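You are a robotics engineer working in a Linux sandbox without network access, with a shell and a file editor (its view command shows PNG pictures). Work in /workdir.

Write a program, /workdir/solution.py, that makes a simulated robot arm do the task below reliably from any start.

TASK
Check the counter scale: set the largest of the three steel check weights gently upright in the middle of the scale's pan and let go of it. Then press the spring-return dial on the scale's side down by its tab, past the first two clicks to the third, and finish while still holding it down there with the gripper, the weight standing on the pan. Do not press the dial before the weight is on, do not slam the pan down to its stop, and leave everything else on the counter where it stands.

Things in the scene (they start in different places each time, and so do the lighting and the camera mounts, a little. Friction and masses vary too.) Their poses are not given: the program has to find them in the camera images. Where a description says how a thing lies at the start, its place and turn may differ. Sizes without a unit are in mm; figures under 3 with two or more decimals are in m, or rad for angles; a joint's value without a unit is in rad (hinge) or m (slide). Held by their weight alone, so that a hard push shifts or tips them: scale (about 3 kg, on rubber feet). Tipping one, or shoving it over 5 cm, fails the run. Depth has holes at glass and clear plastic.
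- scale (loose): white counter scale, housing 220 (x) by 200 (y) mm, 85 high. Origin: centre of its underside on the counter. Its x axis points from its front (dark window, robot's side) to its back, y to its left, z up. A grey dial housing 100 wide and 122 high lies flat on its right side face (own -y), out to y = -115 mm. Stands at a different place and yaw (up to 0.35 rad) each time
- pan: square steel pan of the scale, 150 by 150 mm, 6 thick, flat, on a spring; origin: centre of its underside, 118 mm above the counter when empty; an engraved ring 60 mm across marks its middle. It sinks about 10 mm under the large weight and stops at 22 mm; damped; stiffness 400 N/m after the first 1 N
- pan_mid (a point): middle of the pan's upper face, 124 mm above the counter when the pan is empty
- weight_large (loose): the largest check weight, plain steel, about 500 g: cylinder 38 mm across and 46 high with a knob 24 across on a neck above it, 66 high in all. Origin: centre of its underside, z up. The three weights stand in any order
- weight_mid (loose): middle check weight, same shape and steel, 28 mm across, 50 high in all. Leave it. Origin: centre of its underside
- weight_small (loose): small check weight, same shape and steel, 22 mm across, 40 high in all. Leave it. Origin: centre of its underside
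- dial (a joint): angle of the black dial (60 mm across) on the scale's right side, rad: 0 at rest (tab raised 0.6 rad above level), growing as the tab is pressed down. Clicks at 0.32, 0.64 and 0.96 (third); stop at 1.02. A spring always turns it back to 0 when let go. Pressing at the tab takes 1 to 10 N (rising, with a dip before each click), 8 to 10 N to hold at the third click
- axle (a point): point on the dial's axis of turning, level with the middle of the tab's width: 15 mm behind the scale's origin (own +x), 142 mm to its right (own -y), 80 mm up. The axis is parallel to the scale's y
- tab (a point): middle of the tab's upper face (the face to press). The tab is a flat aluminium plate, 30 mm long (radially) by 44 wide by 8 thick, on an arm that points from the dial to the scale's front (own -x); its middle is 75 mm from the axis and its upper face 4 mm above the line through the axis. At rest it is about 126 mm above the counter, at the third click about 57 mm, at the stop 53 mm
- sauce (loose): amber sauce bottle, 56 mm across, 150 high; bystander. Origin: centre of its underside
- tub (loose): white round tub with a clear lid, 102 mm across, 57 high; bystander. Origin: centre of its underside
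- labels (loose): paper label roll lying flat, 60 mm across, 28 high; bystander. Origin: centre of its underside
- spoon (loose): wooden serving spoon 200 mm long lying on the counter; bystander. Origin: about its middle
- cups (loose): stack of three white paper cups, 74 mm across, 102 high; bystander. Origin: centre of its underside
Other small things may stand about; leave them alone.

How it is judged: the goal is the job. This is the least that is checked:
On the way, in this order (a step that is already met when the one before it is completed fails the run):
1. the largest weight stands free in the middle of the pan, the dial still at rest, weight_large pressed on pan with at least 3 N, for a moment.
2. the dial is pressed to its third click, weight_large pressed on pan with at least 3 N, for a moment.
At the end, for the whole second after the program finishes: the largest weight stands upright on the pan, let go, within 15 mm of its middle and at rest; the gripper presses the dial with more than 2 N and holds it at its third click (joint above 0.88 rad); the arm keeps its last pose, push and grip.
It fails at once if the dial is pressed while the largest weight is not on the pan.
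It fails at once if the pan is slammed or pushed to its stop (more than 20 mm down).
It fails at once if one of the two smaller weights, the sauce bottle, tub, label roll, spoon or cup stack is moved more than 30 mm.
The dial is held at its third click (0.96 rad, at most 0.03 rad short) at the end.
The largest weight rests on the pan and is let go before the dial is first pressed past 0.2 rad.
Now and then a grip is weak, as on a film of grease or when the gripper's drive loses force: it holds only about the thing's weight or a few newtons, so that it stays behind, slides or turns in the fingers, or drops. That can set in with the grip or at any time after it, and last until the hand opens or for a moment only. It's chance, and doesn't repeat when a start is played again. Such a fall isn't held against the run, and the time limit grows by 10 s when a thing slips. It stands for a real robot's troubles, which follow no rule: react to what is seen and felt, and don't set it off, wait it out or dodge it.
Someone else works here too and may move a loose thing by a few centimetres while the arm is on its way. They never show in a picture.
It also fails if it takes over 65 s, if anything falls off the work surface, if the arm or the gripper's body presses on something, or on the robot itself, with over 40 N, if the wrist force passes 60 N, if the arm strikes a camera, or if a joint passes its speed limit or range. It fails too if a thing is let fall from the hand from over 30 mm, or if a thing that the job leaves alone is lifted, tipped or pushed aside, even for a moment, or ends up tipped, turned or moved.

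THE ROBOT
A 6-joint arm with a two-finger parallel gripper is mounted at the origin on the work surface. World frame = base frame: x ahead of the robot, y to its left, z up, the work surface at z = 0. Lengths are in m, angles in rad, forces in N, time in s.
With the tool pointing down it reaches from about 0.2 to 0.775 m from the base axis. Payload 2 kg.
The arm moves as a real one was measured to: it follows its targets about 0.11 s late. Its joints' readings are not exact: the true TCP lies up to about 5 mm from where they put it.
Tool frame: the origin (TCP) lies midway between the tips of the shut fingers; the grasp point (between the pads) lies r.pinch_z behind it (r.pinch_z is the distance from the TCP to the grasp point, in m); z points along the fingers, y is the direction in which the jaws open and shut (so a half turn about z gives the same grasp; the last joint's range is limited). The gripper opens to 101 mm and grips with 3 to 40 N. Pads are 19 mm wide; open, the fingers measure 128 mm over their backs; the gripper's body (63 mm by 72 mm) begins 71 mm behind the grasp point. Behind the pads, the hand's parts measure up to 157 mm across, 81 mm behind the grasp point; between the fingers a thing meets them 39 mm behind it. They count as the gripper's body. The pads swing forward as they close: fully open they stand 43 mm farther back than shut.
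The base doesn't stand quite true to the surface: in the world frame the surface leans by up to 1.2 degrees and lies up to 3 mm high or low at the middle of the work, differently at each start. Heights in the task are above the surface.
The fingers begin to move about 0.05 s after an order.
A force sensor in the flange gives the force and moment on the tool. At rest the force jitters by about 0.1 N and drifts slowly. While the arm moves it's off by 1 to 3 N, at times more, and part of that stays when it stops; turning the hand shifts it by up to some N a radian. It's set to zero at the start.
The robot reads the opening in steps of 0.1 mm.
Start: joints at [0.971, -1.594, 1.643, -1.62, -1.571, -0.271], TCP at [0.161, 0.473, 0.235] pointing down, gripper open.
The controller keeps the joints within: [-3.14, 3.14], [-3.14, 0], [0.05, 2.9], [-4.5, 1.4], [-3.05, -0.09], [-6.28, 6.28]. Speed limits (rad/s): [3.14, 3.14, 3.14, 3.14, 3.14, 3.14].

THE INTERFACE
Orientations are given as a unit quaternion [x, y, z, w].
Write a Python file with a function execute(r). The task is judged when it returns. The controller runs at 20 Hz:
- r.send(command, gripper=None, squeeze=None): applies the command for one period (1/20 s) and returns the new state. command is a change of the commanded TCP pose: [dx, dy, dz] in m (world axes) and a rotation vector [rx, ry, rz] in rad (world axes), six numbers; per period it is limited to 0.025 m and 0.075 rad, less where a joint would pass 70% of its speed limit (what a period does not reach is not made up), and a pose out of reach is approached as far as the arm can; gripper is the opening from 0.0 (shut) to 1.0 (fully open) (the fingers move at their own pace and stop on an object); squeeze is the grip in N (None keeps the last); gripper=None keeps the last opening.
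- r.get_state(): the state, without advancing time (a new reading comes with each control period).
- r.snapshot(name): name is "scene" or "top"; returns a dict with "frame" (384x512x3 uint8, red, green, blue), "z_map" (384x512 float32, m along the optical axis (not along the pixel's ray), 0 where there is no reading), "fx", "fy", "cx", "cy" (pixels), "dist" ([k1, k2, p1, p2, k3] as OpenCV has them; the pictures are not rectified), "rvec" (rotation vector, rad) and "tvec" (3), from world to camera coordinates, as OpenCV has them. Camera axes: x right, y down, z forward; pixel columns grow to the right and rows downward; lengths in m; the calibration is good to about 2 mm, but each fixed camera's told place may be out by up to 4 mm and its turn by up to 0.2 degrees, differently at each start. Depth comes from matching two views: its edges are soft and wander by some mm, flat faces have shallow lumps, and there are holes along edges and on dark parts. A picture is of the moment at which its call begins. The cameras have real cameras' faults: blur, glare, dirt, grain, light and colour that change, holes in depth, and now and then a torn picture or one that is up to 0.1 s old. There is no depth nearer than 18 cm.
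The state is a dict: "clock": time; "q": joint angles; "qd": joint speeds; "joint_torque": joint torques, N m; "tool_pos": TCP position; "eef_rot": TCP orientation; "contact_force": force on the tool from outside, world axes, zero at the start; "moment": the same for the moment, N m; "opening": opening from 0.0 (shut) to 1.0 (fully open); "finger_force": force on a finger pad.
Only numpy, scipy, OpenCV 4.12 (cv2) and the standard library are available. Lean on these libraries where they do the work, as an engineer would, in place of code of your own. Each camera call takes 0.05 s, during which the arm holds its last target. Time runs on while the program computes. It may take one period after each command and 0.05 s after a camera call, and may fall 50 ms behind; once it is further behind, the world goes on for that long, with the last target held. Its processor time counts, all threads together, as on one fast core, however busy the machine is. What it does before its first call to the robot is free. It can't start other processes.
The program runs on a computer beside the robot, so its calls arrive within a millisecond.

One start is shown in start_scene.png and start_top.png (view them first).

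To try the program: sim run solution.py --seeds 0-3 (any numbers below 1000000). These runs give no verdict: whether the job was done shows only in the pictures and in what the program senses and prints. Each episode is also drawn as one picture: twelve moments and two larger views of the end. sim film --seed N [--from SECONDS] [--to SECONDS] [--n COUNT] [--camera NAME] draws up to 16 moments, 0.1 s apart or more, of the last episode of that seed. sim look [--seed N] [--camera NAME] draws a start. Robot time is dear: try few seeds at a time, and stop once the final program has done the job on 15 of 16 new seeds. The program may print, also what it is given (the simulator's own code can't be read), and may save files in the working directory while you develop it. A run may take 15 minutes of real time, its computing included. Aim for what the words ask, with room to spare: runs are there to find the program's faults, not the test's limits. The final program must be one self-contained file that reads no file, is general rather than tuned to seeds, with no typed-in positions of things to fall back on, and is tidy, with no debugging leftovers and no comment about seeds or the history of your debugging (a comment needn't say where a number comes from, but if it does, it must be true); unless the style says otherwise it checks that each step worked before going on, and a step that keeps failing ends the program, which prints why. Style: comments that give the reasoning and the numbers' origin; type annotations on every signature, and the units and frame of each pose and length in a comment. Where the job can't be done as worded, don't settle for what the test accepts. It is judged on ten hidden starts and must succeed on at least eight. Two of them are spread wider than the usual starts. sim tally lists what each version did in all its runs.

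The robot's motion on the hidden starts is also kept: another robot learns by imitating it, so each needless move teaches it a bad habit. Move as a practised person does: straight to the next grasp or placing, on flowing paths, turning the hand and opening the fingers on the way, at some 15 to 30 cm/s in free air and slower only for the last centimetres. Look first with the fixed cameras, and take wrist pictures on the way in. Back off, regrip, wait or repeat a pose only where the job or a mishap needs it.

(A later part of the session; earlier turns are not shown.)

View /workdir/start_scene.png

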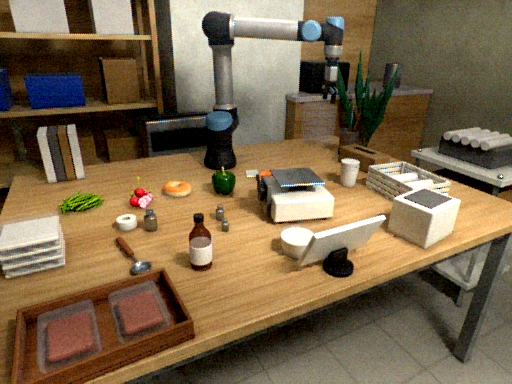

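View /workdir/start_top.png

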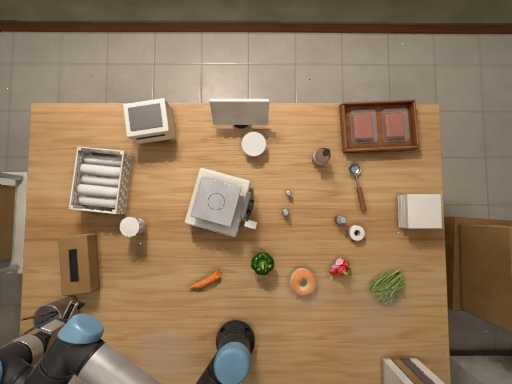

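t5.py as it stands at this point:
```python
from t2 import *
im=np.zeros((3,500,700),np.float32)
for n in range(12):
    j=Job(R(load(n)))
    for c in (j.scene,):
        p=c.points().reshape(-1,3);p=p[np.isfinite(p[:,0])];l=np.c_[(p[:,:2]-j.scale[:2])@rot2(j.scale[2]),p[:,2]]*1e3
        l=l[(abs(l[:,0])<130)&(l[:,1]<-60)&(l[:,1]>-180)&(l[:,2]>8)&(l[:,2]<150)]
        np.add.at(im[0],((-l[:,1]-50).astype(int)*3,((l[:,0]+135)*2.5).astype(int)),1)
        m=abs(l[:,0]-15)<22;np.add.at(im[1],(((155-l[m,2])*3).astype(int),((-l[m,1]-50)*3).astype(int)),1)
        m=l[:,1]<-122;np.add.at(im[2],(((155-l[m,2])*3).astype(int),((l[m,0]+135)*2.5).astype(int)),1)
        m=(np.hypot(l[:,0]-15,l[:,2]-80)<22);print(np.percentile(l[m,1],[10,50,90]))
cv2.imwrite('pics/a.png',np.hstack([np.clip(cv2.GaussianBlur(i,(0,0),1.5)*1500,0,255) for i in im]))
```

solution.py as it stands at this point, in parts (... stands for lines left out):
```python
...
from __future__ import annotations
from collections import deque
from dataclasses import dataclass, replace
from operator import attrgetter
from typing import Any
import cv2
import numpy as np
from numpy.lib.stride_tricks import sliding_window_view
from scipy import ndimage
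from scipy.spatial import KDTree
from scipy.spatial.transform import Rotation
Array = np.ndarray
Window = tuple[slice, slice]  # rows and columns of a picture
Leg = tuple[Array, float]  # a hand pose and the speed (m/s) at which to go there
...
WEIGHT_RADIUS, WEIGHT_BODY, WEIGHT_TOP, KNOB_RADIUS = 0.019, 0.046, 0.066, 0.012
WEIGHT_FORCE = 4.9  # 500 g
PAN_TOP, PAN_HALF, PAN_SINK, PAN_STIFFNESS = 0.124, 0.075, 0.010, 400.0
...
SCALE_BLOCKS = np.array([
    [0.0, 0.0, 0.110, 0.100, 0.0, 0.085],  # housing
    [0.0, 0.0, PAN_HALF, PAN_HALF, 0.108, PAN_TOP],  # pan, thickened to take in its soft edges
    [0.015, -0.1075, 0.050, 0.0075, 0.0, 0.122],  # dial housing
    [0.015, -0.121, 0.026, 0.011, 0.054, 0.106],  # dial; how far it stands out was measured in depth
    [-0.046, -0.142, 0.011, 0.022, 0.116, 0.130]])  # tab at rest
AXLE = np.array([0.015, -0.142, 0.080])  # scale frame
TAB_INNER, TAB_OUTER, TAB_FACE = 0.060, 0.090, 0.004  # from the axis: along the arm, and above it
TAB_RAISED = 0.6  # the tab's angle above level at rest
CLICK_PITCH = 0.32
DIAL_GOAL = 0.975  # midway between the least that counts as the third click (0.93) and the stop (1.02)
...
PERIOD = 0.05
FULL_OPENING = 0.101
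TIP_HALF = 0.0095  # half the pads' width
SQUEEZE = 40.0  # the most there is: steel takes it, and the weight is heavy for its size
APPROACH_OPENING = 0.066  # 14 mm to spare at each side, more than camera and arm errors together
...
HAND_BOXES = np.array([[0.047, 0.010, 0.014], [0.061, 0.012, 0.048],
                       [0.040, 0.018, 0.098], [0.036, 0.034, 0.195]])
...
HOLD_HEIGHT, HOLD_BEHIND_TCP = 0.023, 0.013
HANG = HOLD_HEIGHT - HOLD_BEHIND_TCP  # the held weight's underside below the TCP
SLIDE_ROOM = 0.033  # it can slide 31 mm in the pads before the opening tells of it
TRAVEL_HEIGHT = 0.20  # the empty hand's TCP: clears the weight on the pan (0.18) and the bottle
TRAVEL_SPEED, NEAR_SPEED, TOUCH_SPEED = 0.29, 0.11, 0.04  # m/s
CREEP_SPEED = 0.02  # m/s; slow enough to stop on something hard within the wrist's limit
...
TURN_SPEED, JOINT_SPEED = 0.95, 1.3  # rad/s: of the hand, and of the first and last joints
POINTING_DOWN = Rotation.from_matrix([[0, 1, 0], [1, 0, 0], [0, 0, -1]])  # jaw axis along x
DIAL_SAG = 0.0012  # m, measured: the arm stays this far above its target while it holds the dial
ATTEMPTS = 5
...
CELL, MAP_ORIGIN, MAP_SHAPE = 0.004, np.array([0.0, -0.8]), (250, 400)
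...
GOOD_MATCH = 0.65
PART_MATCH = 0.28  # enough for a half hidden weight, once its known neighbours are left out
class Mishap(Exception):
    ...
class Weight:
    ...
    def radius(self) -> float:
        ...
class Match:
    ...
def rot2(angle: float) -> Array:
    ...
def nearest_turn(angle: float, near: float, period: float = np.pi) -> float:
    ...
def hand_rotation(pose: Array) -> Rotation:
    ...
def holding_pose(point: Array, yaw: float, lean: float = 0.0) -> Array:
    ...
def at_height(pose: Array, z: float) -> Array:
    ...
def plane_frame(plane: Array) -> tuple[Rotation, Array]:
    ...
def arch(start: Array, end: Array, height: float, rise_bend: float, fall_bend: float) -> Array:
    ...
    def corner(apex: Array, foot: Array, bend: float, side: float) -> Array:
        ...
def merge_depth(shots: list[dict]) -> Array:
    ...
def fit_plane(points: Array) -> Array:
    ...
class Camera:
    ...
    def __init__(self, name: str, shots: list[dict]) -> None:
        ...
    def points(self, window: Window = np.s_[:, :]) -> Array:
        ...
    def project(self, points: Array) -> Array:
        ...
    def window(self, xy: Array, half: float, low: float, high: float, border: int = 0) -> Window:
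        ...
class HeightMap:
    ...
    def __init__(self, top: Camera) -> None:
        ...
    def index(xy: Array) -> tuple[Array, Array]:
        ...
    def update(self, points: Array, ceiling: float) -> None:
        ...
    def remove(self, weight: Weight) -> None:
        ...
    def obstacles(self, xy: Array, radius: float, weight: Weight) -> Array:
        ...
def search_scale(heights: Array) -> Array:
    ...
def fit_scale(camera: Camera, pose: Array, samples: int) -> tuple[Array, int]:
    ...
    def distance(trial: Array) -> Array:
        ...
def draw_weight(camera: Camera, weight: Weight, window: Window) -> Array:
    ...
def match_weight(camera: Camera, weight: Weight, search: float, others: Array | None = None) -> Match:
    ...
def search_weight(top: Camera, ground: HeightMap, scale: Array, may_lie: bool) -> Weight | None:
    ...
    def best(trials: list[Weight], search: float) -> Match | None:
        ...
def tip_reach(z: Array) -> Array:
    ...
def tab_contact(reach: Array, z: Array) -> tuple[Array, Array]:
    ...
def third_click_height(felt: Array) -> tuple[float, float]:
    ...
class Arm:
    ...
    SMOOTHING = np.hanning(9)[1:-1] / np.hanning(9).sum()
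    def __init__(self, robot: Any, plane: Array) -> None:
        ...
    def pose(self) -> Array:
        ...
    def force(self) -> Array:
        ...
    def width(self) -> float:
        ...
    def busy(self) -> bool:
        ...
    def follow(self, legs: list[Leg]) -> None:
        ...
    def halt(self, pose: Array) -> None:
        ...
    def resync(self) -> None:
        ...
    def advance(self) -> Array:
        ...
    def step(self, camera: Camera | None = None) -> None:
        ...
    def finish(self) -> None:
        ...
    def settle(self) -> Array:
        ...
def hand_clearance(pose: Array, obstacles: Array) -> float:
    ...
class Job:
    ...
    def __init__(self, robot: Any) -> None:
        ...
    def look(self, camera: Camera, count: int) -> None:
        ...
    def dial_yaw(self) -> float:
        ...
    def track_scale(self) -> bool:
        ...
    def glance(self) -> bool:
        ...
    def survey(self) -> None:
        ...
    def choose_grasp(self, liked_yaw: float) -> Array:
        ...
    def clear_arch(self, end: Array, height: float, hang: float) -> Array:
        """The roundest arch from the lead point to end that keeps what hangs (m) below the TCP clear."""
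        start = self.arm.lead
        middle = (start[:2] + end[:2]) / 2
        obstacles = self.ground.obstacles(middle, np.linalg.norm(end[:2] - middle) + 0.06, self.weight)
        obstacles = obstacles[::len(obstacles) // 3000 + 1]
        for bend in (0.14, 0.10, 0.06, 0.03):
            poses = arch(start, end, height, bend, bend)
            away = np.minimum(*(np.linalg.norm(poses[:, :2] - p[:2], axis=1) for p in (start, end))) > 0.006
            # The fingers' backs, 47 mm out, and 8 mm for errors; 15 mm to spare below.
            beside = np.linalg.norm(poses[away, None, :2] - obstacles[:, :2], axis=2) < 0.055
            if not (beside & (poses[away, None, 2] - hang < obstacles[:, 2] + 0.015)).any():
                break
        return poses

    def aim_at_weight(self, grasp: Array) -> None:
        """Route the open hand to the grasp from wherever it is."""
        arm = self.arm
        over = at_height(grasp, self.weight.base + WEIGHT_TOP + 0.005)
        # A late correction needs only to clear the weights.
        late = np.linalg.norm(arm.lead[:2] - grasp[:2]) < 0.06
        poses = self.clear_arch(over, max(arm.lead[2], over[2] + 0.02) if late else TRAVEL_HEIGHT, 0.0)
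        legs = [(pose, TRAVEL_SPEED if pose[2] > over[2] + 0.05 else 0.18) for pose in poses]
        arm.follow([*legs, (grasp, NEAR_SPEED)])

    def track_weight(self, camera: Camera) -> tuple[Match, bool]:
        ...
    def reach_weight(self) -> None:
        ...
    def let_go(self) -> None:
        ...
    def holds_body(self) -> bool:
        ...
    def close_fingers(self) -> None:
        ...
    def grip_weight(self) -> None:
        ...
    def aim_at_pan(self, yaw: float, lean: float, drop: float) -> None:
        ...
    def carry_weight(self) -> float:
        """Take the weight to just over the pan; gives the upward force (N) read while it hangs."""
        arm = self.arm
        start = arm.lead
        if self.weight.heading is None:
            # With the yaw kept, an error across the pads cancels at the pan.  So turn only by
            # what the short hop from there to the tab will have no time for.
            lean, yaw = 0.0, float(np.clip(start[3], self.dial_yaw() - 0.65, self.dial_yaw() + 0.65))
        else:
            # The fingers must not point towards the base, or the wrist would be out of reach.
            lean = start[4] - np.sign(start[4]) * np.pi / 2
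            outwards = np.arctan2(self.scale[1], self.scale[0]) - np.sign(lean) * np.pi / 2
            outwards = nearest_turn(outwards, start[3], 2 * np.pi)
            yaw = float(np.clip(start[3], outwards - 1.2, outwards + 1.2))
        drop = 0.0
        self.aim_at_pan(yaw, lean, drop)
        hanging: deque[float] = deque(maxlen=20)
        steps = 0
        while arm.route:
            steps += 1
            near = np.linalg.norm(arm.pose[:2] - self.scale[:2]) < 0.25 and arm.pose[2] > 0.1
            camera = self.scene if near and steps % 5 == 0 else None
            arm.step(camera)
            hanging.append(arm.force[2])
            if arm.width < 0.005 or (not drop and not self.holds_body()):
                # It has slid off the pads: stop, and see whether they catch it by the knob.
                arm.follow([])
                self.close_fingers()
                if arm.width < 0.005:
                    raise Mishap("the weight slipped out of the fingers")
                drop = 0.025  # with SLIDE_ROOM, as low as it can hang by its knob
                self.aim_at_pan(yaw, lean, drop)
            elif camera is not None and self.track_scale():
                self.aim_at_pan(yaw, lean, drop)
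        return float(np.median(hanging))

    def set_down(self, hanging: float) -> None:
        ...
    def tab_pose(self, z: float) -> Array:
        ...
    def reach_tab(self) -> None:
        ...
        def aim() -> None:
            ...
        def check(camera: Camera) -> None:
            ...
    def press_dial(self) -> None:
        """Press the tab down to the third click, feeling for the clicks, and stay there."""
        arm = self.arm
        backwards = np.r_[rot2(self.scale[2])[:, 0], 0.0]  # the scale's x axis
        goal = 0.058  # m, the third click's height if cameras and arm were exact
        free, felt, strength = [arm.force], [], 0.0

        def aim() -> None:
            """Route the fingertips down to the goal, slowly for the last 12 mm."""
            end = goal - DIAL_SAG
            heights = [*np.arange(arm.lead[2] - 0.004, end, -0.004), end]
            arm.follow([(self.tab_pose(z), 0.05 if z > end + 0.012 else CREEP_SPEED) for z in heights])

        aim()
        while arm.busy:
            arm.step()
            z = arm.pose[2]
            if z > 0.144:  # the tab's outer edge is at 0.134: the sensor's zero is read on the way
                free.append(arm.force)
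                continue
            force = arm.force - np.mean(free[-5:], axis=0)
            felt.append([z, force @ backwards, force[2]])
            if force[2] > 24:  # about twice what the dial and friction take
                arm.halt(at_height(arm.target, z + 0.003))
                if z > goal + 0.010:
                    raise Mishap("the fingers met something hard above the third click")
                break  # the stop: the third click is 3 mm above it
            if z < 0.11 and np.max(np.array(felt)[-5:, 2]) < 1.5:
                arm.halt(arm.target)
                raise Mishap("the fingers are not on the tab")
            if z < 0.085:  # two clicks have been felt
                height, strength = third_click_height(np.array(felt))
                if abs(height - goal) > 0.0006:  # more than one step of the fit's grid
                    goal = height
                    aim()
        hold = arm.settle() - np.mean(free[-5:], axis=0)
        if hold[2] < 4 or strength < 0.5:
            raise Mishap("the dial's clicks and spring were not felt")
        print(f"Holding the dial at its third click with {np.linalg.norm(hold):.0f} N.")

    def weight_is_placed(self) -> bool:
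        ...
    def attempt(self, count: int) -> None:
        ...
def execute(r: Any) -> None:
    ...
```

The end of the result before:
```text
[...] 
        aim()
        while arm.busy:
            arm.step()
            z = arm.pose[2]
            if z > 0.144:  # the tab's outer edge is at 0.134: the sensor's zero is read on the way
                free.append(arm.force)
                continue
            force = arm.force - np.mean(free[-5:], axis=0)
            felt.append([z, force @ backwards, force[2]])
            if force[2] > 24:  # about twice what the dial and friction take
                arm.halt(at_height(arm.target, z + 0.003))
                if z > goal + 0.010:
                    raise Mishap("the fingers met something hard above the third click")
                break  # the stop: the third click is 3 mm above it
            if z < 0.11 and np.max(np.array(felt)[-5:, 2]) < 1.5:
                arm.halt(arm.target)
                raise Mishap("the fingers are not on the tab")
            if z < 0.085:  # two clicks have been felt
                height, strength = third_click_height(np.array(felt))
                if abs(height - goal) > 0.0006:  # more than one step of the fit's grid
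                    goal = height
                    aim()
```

```bash
cd /workdir; cat > t7.py <<'E'
import pickle,glob,numpy as np
from solution import *
for f in sorted(glob.glob('logs/*')):
    log,shots,note=pickle.load(open(f,'rb'));tilt,base=plane_frame(note['plane'])
    L=[s for _,_,s in log if s['clock']<=note['end']];z=np.array([tilt.inv().apply(s['tool_pos']-base)[2] for s in L]);F=np.array([s['contact_force'] for s in L])
    k=np.where(z>.144)[0][-1]+1;F=F[k:]-F[k-5:k].mean(0);z=z[k:];n=np.linalg.norm(F,axis=1)
    i=np.where(z<.11)[0];ff=np.array([s['finger_force'] for s in L[k:]])
    print(f,'min runmax up %.1f norm %.1f ff %.1f| peak up %.1f horiz %.1f first touch %.0f  free-noise %.1f'%(min(F[j-4:j+1,2].max() for j in i),min(n[j-4:j+1].max() for j in i),ff[i].min(),F[:,2].max(),np.linalg.norm(F[:,:2],axis=1).max(),z[np.argmax(ff>.3)]*1e3,n[:max(1,np.argmax(ff>.3))].max()))
E
python3 t7.py; sed -n 293p solution.py
```

```text
logs/4743_-824.pkl min runmax up 2.4 norm 5.3 ff 1.6| peak up 12.5 horiz 7.7 first touch 129  free-noise 1.8
logs/4746_-880.pkl min runmax up 1.8 norm 5.2 ff 1.3| peak up 12.0 horiz 5.7 first touch 125  free-noise 1.3
logs/4793_-857.pkl min runmax up 2.0 norm 5.3 ff 1.5| peak up 11.6 horiz 6.6 first touch 129  free-noise 1.4
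logs/4796_-703.pkl min runmax up 1.5 norm 4.5 ff 1.4| peak up 11.2 horiz 6.0 first touch 127  free-noise 1.4
logs/4831_-630.pkl min runmax up 1.6 norm 4.5 ff 1.4| peak up 10.2 horiz 5.3 first touch 127  free-noise 1.8
logs/4879_-962.pkl min runmax up 1.5 norm 6.8 ff 1.5| peak up 13.1 horiz 8.5 first touch 127  free-noise 2.2
logs/4951_-641.pkl min runmax up 2.4 norm 5.5 ff 1.8| peak up 11.3 horiz 6.7 first touch 129  free-noise 0.9
logs/4970_-757.pkl min runmax up 2.0 norm 5.1 ff 1.4| peak up 11.5 horiz 6.6 first touch 127  free-noise 1.8
logs/5040_-799.pkl min runmax up 3.0 norm 5.3 ff 1.6| peak up 11.7 horiz 7.6 first touch 129  free-noise 1.6
logs/5054_-636.pkl min runmax up 2.9 norm 6.5 ff 1.7| peak up 11.6 horiz 9.0 first touch 127  free-noise 1.3
logs/5090_-798.pkl min runmax up 2.4 norm 5.1 ff 1.3| peak up 13.0 horiz 6.9 first touch 125  free-noise 1.6
logs/5138_-642.pkl min runmax up 1.9 norm 5.5 ff 1.7| peak up 11.9 horiz 7.5 first touch 129  free-noise 1.8
logs/5142_-933.pkl min runmax up 2.5 norm 5.6 ff 1.4| peak up 11.8 horiz 7.3 first touch 127  free-noise 2.0
        gap = np.stack([np.abs(x - mid_x) - half_x, np.abs(y - mid_y) - half_y, np.maximum(p[:, 2] - top, bottom - p[:, 2])])
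```

```bash
cd /workdir; python3 - <<'E'
s=open('solution.py').read()
def rep(a,b):
    global s
    assert s.count(a)==1,(s.count(a),a)
    s=s.replace(a,b)
rep("""            if z < 0.11 and np.max(np.array(felt)[-5:, 2]) < 1.5:
""","""            # Measured on the tab, five readings in a row always reach 4.5 N; in the air, about 2 N.
            if z < 0.11 and np.linalg.norm(np.array(felt)[-5:, 1:], axis=1).max() < 2.6:
""")
rep("""        gap = np.stack([np.abs(x - mid_x) - half_x, np.abs(y - mid_y) - half_y, np.maximum(p[:, 2] - top, bottom - p[:, 2])])
""","""        gap = np.stack([np.abs(x - mid_x) - half_x, np.abs(y - mid_y) - half_y,
                        np.maximum(p[:, 2] - top, bottom - p[:, 2])])
""")
rep("""        print(f"Holding the dial at its third click with {np.linalg.norm(hold):.0f} N.")
""","""        print(f"The weight stands {np.linalg.norm(self.weight.xy - self.scale[:2]) * 1000:.0f} mm from the pan's "
              f"middle; holding the dial at its third click with {np.linalg.norm(hold):.0f} N.")
""")
rep("""the wrist would be out""","""the wrist would be out""")
rep('''"""The roundest arch from the lead point to end that keeps what hangs (m) below the TCP clear."""''','''"""The roundest arch of this height (m) to the hand pose end that clears things by hang (m) more."""''')
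rep('''"""Route the open hand to the grasp from wherever it is."""''','''"""Route the open hand to the hand pose grasp from wherever it is."""''')
rep("if hold[2] < 4 or strength < 0.5:","if hold[2] < 4 or strength < 0.5:  # N; the third click takes 8 or more, the wave measures 1 to 2")
open('solution.py','w').write(s)
E
awk 'length>120' solution.py; sim run solution.py --seeds 100-107
```

```text
seed 100: ran (13.84 s, 0.09 s of it while the program computed)
  peaks (forces smoothed over 0.04 s; joint_speed as a share of its limit): {'wrist_N': 12.91, 'joint_speed': 0.24}
  printed:
    The weight stands 7 mm from the pan's middle; holding the dial at its third click with 13 N.
seed 101: ran (14.8 s, 0.1 s of it while the program computed)
  peaks (forces smoothed over 0.04 s; joint_speed as a share of its limit): {'wrist_N': 13.69, 'joint_speed': 0.34}
  printed:
    The weight stands 2 mm from the pan's middle; holding the dial at its third click with 14 N.
seed 102: ran (15.31 s, 0.11 s of it while the program computed)
  peaks (forces smoothed over 0.04 s; joint_speed as a share of its limit): {'wrist_N': 12.92, 'joint_speed': 0.43}; upsets: ['weight_large was moved 26 mm at 3.1 s']
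  printed:
    The weight stands 0 mm from the pan's middle; holding the dial at its third click with 13 N.
seed 103: ran (14.31 s, 0.11 s of it while the program computed)
  peaks (forces smoothed over 0.04 s; joint_speed as a share of its limit): {'wrist_N': 12.73, 'joint_speed': 0.28}; upsets: ['weight_large was moved 18 mm at 3.0 s']
  printed:
    The weight stands 0 mm from the pan's middle; holding the dial at its third click with 12 N.
seed 104: ran (14.08 s, 0.08 s of it while the program computed)
  peaks (forces smoothed over 0.04 s; joint_speed as a share of its limit): {'wrist_N': 12.01, 'joint_speed': 0.25}
  printed:
    The weight stands 3 mm from the pan's middle; holding the dial at its third click with 12 N.
seed 105: ran (15.52 s, 0.12 s of it while the program computed)
  peaks (forces smoothed over 0.04 s; joint_speed as a share of its limit): {'wrist_N': 12.86, 'joint_speed': 0.43}; upsets: ['weight_large was moved 29 mm at 3.9 s']
  printed:
    The weight stands 1 mm from the pan's middle; holding the dial at its third click with 13 N.
seed 106: ran (13.05 s, 0.1 s of it while the program computed)
  peaks (forces smoothed over 0.04 s; joint_speed as a share of its limit): {'wrist_N': 13.55, 'joint_speed': 0.23}
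  printed:
    The weight stands 6 mm from the pan's middle; holding the dial at its third click with 13 N.
seed 107: ran (13.82 s, 0.12 s of it while the program computed)
  peaks (forces smoothed over 0.04 s; joint_speed as a share of its limit): {'wrist_N': 12.96, 'joint_speed': 0.29}
  printed:
    The weight stands 9 mm from the pan's middle; holding the dial at its third click with 13 N.
seed 100 drawn, picture: /workdir/pics/film_54_100.png
seed 101 drawn, picture: /workdir/pics/film_54_101.png
seed 102 drawn, picture: /workdir/pics/film_54_102.png
seed 103 drawn, picture: /workdir/pics/film_54_103.png
seed 104 drawn, picture: /workdir/pics/film_54_104.png
seed 105 drawn, picture: /workdir/pics/film_54_105.png
seed 106 drawn, picture: /workdir/pics/film_54_106.png
seed 107 drawn, picture: /workdir/pics/film_54_107.png
8 run
```

```bash
cd /workdir; sim run solution.py --seeds 108-115 | grep -v drawn; python3 - <<'E'
import cv2,glob,numpy as np
T=[]
for n in range(100,116):
    im=cv2.imread(sorted(glob.glob(f'pics/film_*_{n}.png'))[-1]);a=np.hstack([im[785:1005,130:450],im[815:1035,770:1070]]);a=a.copy();cv2.putText(a,str(n),(4,20),0,.7,(0,255,255),2);T.append(a)
T+=[T[0]*0]*2
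cv2.imwrite('pics/a.png',np.vstack([np.hstack(T[i:i+3]) for i in range(0,18,3)]))
E
```

View /workdir/pics/a.png

```text
seed 108: ran (14.31 s, 0.11 s of it while the program computed)
  peaks (forces smoothed over 0.04 s; joint_speed as a share of its limit): {'wrist_N': 12.52, 'joint_speed': 0.3}; upsets: ['weight_large was moved 27 mm at 3.1 s']
  printed:
    The weight stands 2 mm from the pan's middle; holding the dial at its third click with 13 N.
seed 109: ran (13.53 s, 0.08 s of it while the program computed)
  peaks (forces smoothed over 0.04 s; joint_speed as a share of its limit): {'wrist_N': 12.07, 'joint_speed': 0.43}
  printed:
    The weight stands 5 mm from the pan's middle; holding the dial at its third click with 12 N.
seed 110: ran (13.72 s, 0.17 s of it while the program computed)
  peaks (forces smoothed over 0.04 s; joint_speed as a share of its limit): {'wrist_N': 12.25, 'joint_speed': 0.28}
  printed:
    The weight stands 2 mm from the pan's middle; holding the dial at its third click with 12 N.
seed 111: ran (14.48 s, 0.08 s of it while the program computed)
  peaks (forces smoothed over 0.04 s; joint_speed as a share of its limit): {'wrist_N': 11.96, 'joint_speed': 0.37}
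  printed:
    The weight stands 5 mm from the pan's middle; holding the dial at its third click with 12 N.
seed 112: ran (13.27 s, 0.12 s of it while the program computed)
  peaks (forces smoothed over 0.04 s; joint_speed as a share of its limit): {'wrist_N': 13.6, 'joint_speed': 0.48}
  printed:
    The weight stands 2 mm from the pan's middle; holding the dial at its third click with 13 N.
seed 113: ran (14.65 s, 0.1 s of it while the program computed)
  peaks (forces smoothed over 0.04 s; joint_speed as a share of its limit): {'wrist_N': 13.44, 'joint_speed': 0.47}
  printed:
    The weight stands 2 mm from the pan's middle; holding the dial at its third click with 13 N.
seed 114: ran (13.95 s, 0.1 s of it while the program computed)
  peaks (forces smoothed over 0.04 s; joint_speed as a share of its limit): {'wrist_N': 11.98, 'joint_speed': 0.24}
  printed:
    The weight stands 3 mm from the pan's middle; holding the dial at its third click with 11 N.
seed 115: ran (14.6 s, 0.1 s of it while the program computed)
  peaks (forces smoothed over 0.04 s; joint_speed as a share of its limit): {'wrist_N': 13.0, 'joint_speed': 0.29}
  printed:
    The weight stands 5 mm from the pan's middle; holding the dial at its third click with 14 N.
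8 run
```

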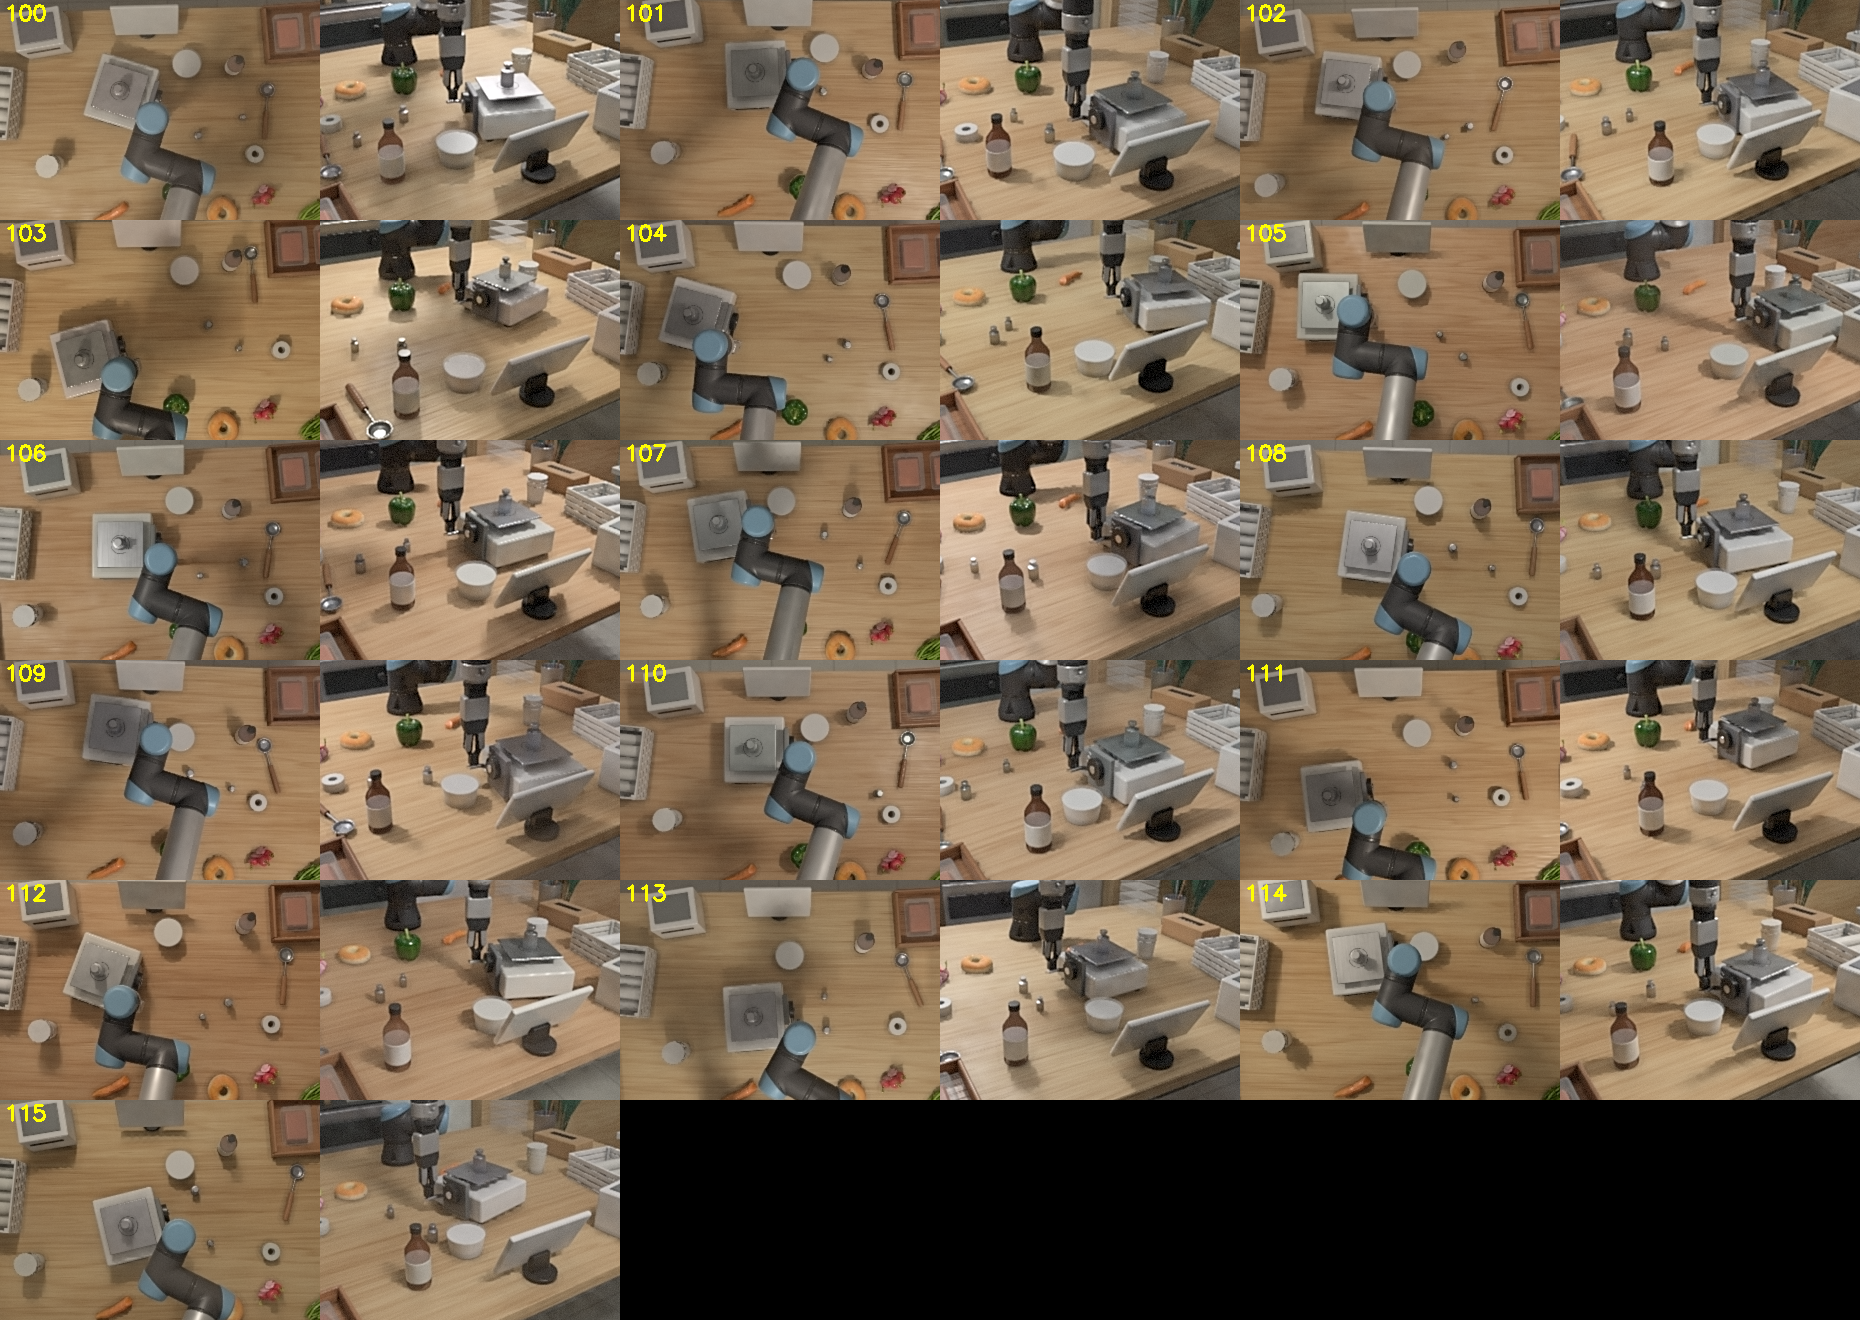

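```bash
cd /workdir; sim tally | tail -30; grep -n "print(\|open(\|seed" solution.py; python3 - <<'E'
import ast
t=ast.parse(open('solution.py').read())
print([f.name for f in ast.walk(t) if isinstance(f,ast.FunctionDef) and (f.returns is None or any(a.annotation is None and a.arg!='self' for a in f.args.args))])
E
mkdir -p devtools; mv cap.py geo.py geo.pkl dev.py wrap.py f_*.py t?.py p1.py p2.py lib.py show.py view.py data logs devtools/; ls
```

```text
versions 1-2: 13 runs
version 3, dev.py: 2 runs, on seeds 0,3; peak wrist force 64 N, highest fall 0 mm, largest shift of a thing to be left alone 0 mm
version 4, dev.py: 4 runs, on seeds 1-4; peak wrist force 23 N, highest fall 0 mm, largest shift of a thing to be left alone 0 mm
version 5, dev.py: 8 runs, on seeds 2,5-11; peak wrist force 23 N, highest fall 0 mm, largest shift of a thing to be left alone 0 mm
version 6, dev.py: 8 runs, on seeds 8,11-17; peak wrist force 20 N, highest fall 0 mm, largest shift of a thing to be left alone 0 mm
version 7, dev.py: 3 runs, on seeds 4-6; peak wrist force 19 N, highest fall 0 mm, largest shift of a thing to be left alone 0 mm
version 8, dev.py: 3 runs, on seeds 5-7; peak wrist force 18 N, highest fall 16 mm, largest shift of a thing to be left alone 0 mm
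version 9, dev.py: 1 runs, on seeds 7; peak wrist force 18 N, highest fall 1 mm, largest shift of a thing to be left alone 0 mm
version 10, dev.py: 1 runs, on seeds 3; peak wrist force 19 N, highest fall 0 mm, largest shift of a thing to be left alone 0 mm
version 11, dev.py: 1 runs, on seeds 7; peak wrist force 18 N, highest fall 0 mm, largest shift of a thing to be left alone 0 mm
version 12, dev.py: 1 runs, on seeds 7; peak wrist force 18 N, highest fall 0 mm, largest shift of a thing to be left alone 0 mm
version 13, dev.py: 1 runs, on seeds 6; peak wrist force 19 N, highest fall 133 mm, largest shift of a thing to be left alone 0 mm
version 14, solution.py as it stands: 16 runs, on seeds 100-115; peak wrist force 14 N, highest fall 0 mm, largest shift of a thing to be left alone 0 mm
906:        print(f"The weight stands {np.linalg.norm(self.weight.xy - self.scale[:2]) * 1000:.0f} mm from the pan's "
933:        print(f"Giving up: {mishap}.")
940:            print(f"At {r.get_state()['clock']:.1f} s: {mishap}.")
941:    print(f"Giving up after {ATTEMPTS} attempts.")
[]
devtools
pics
solution.py
start_scene.png
start_top.png
```

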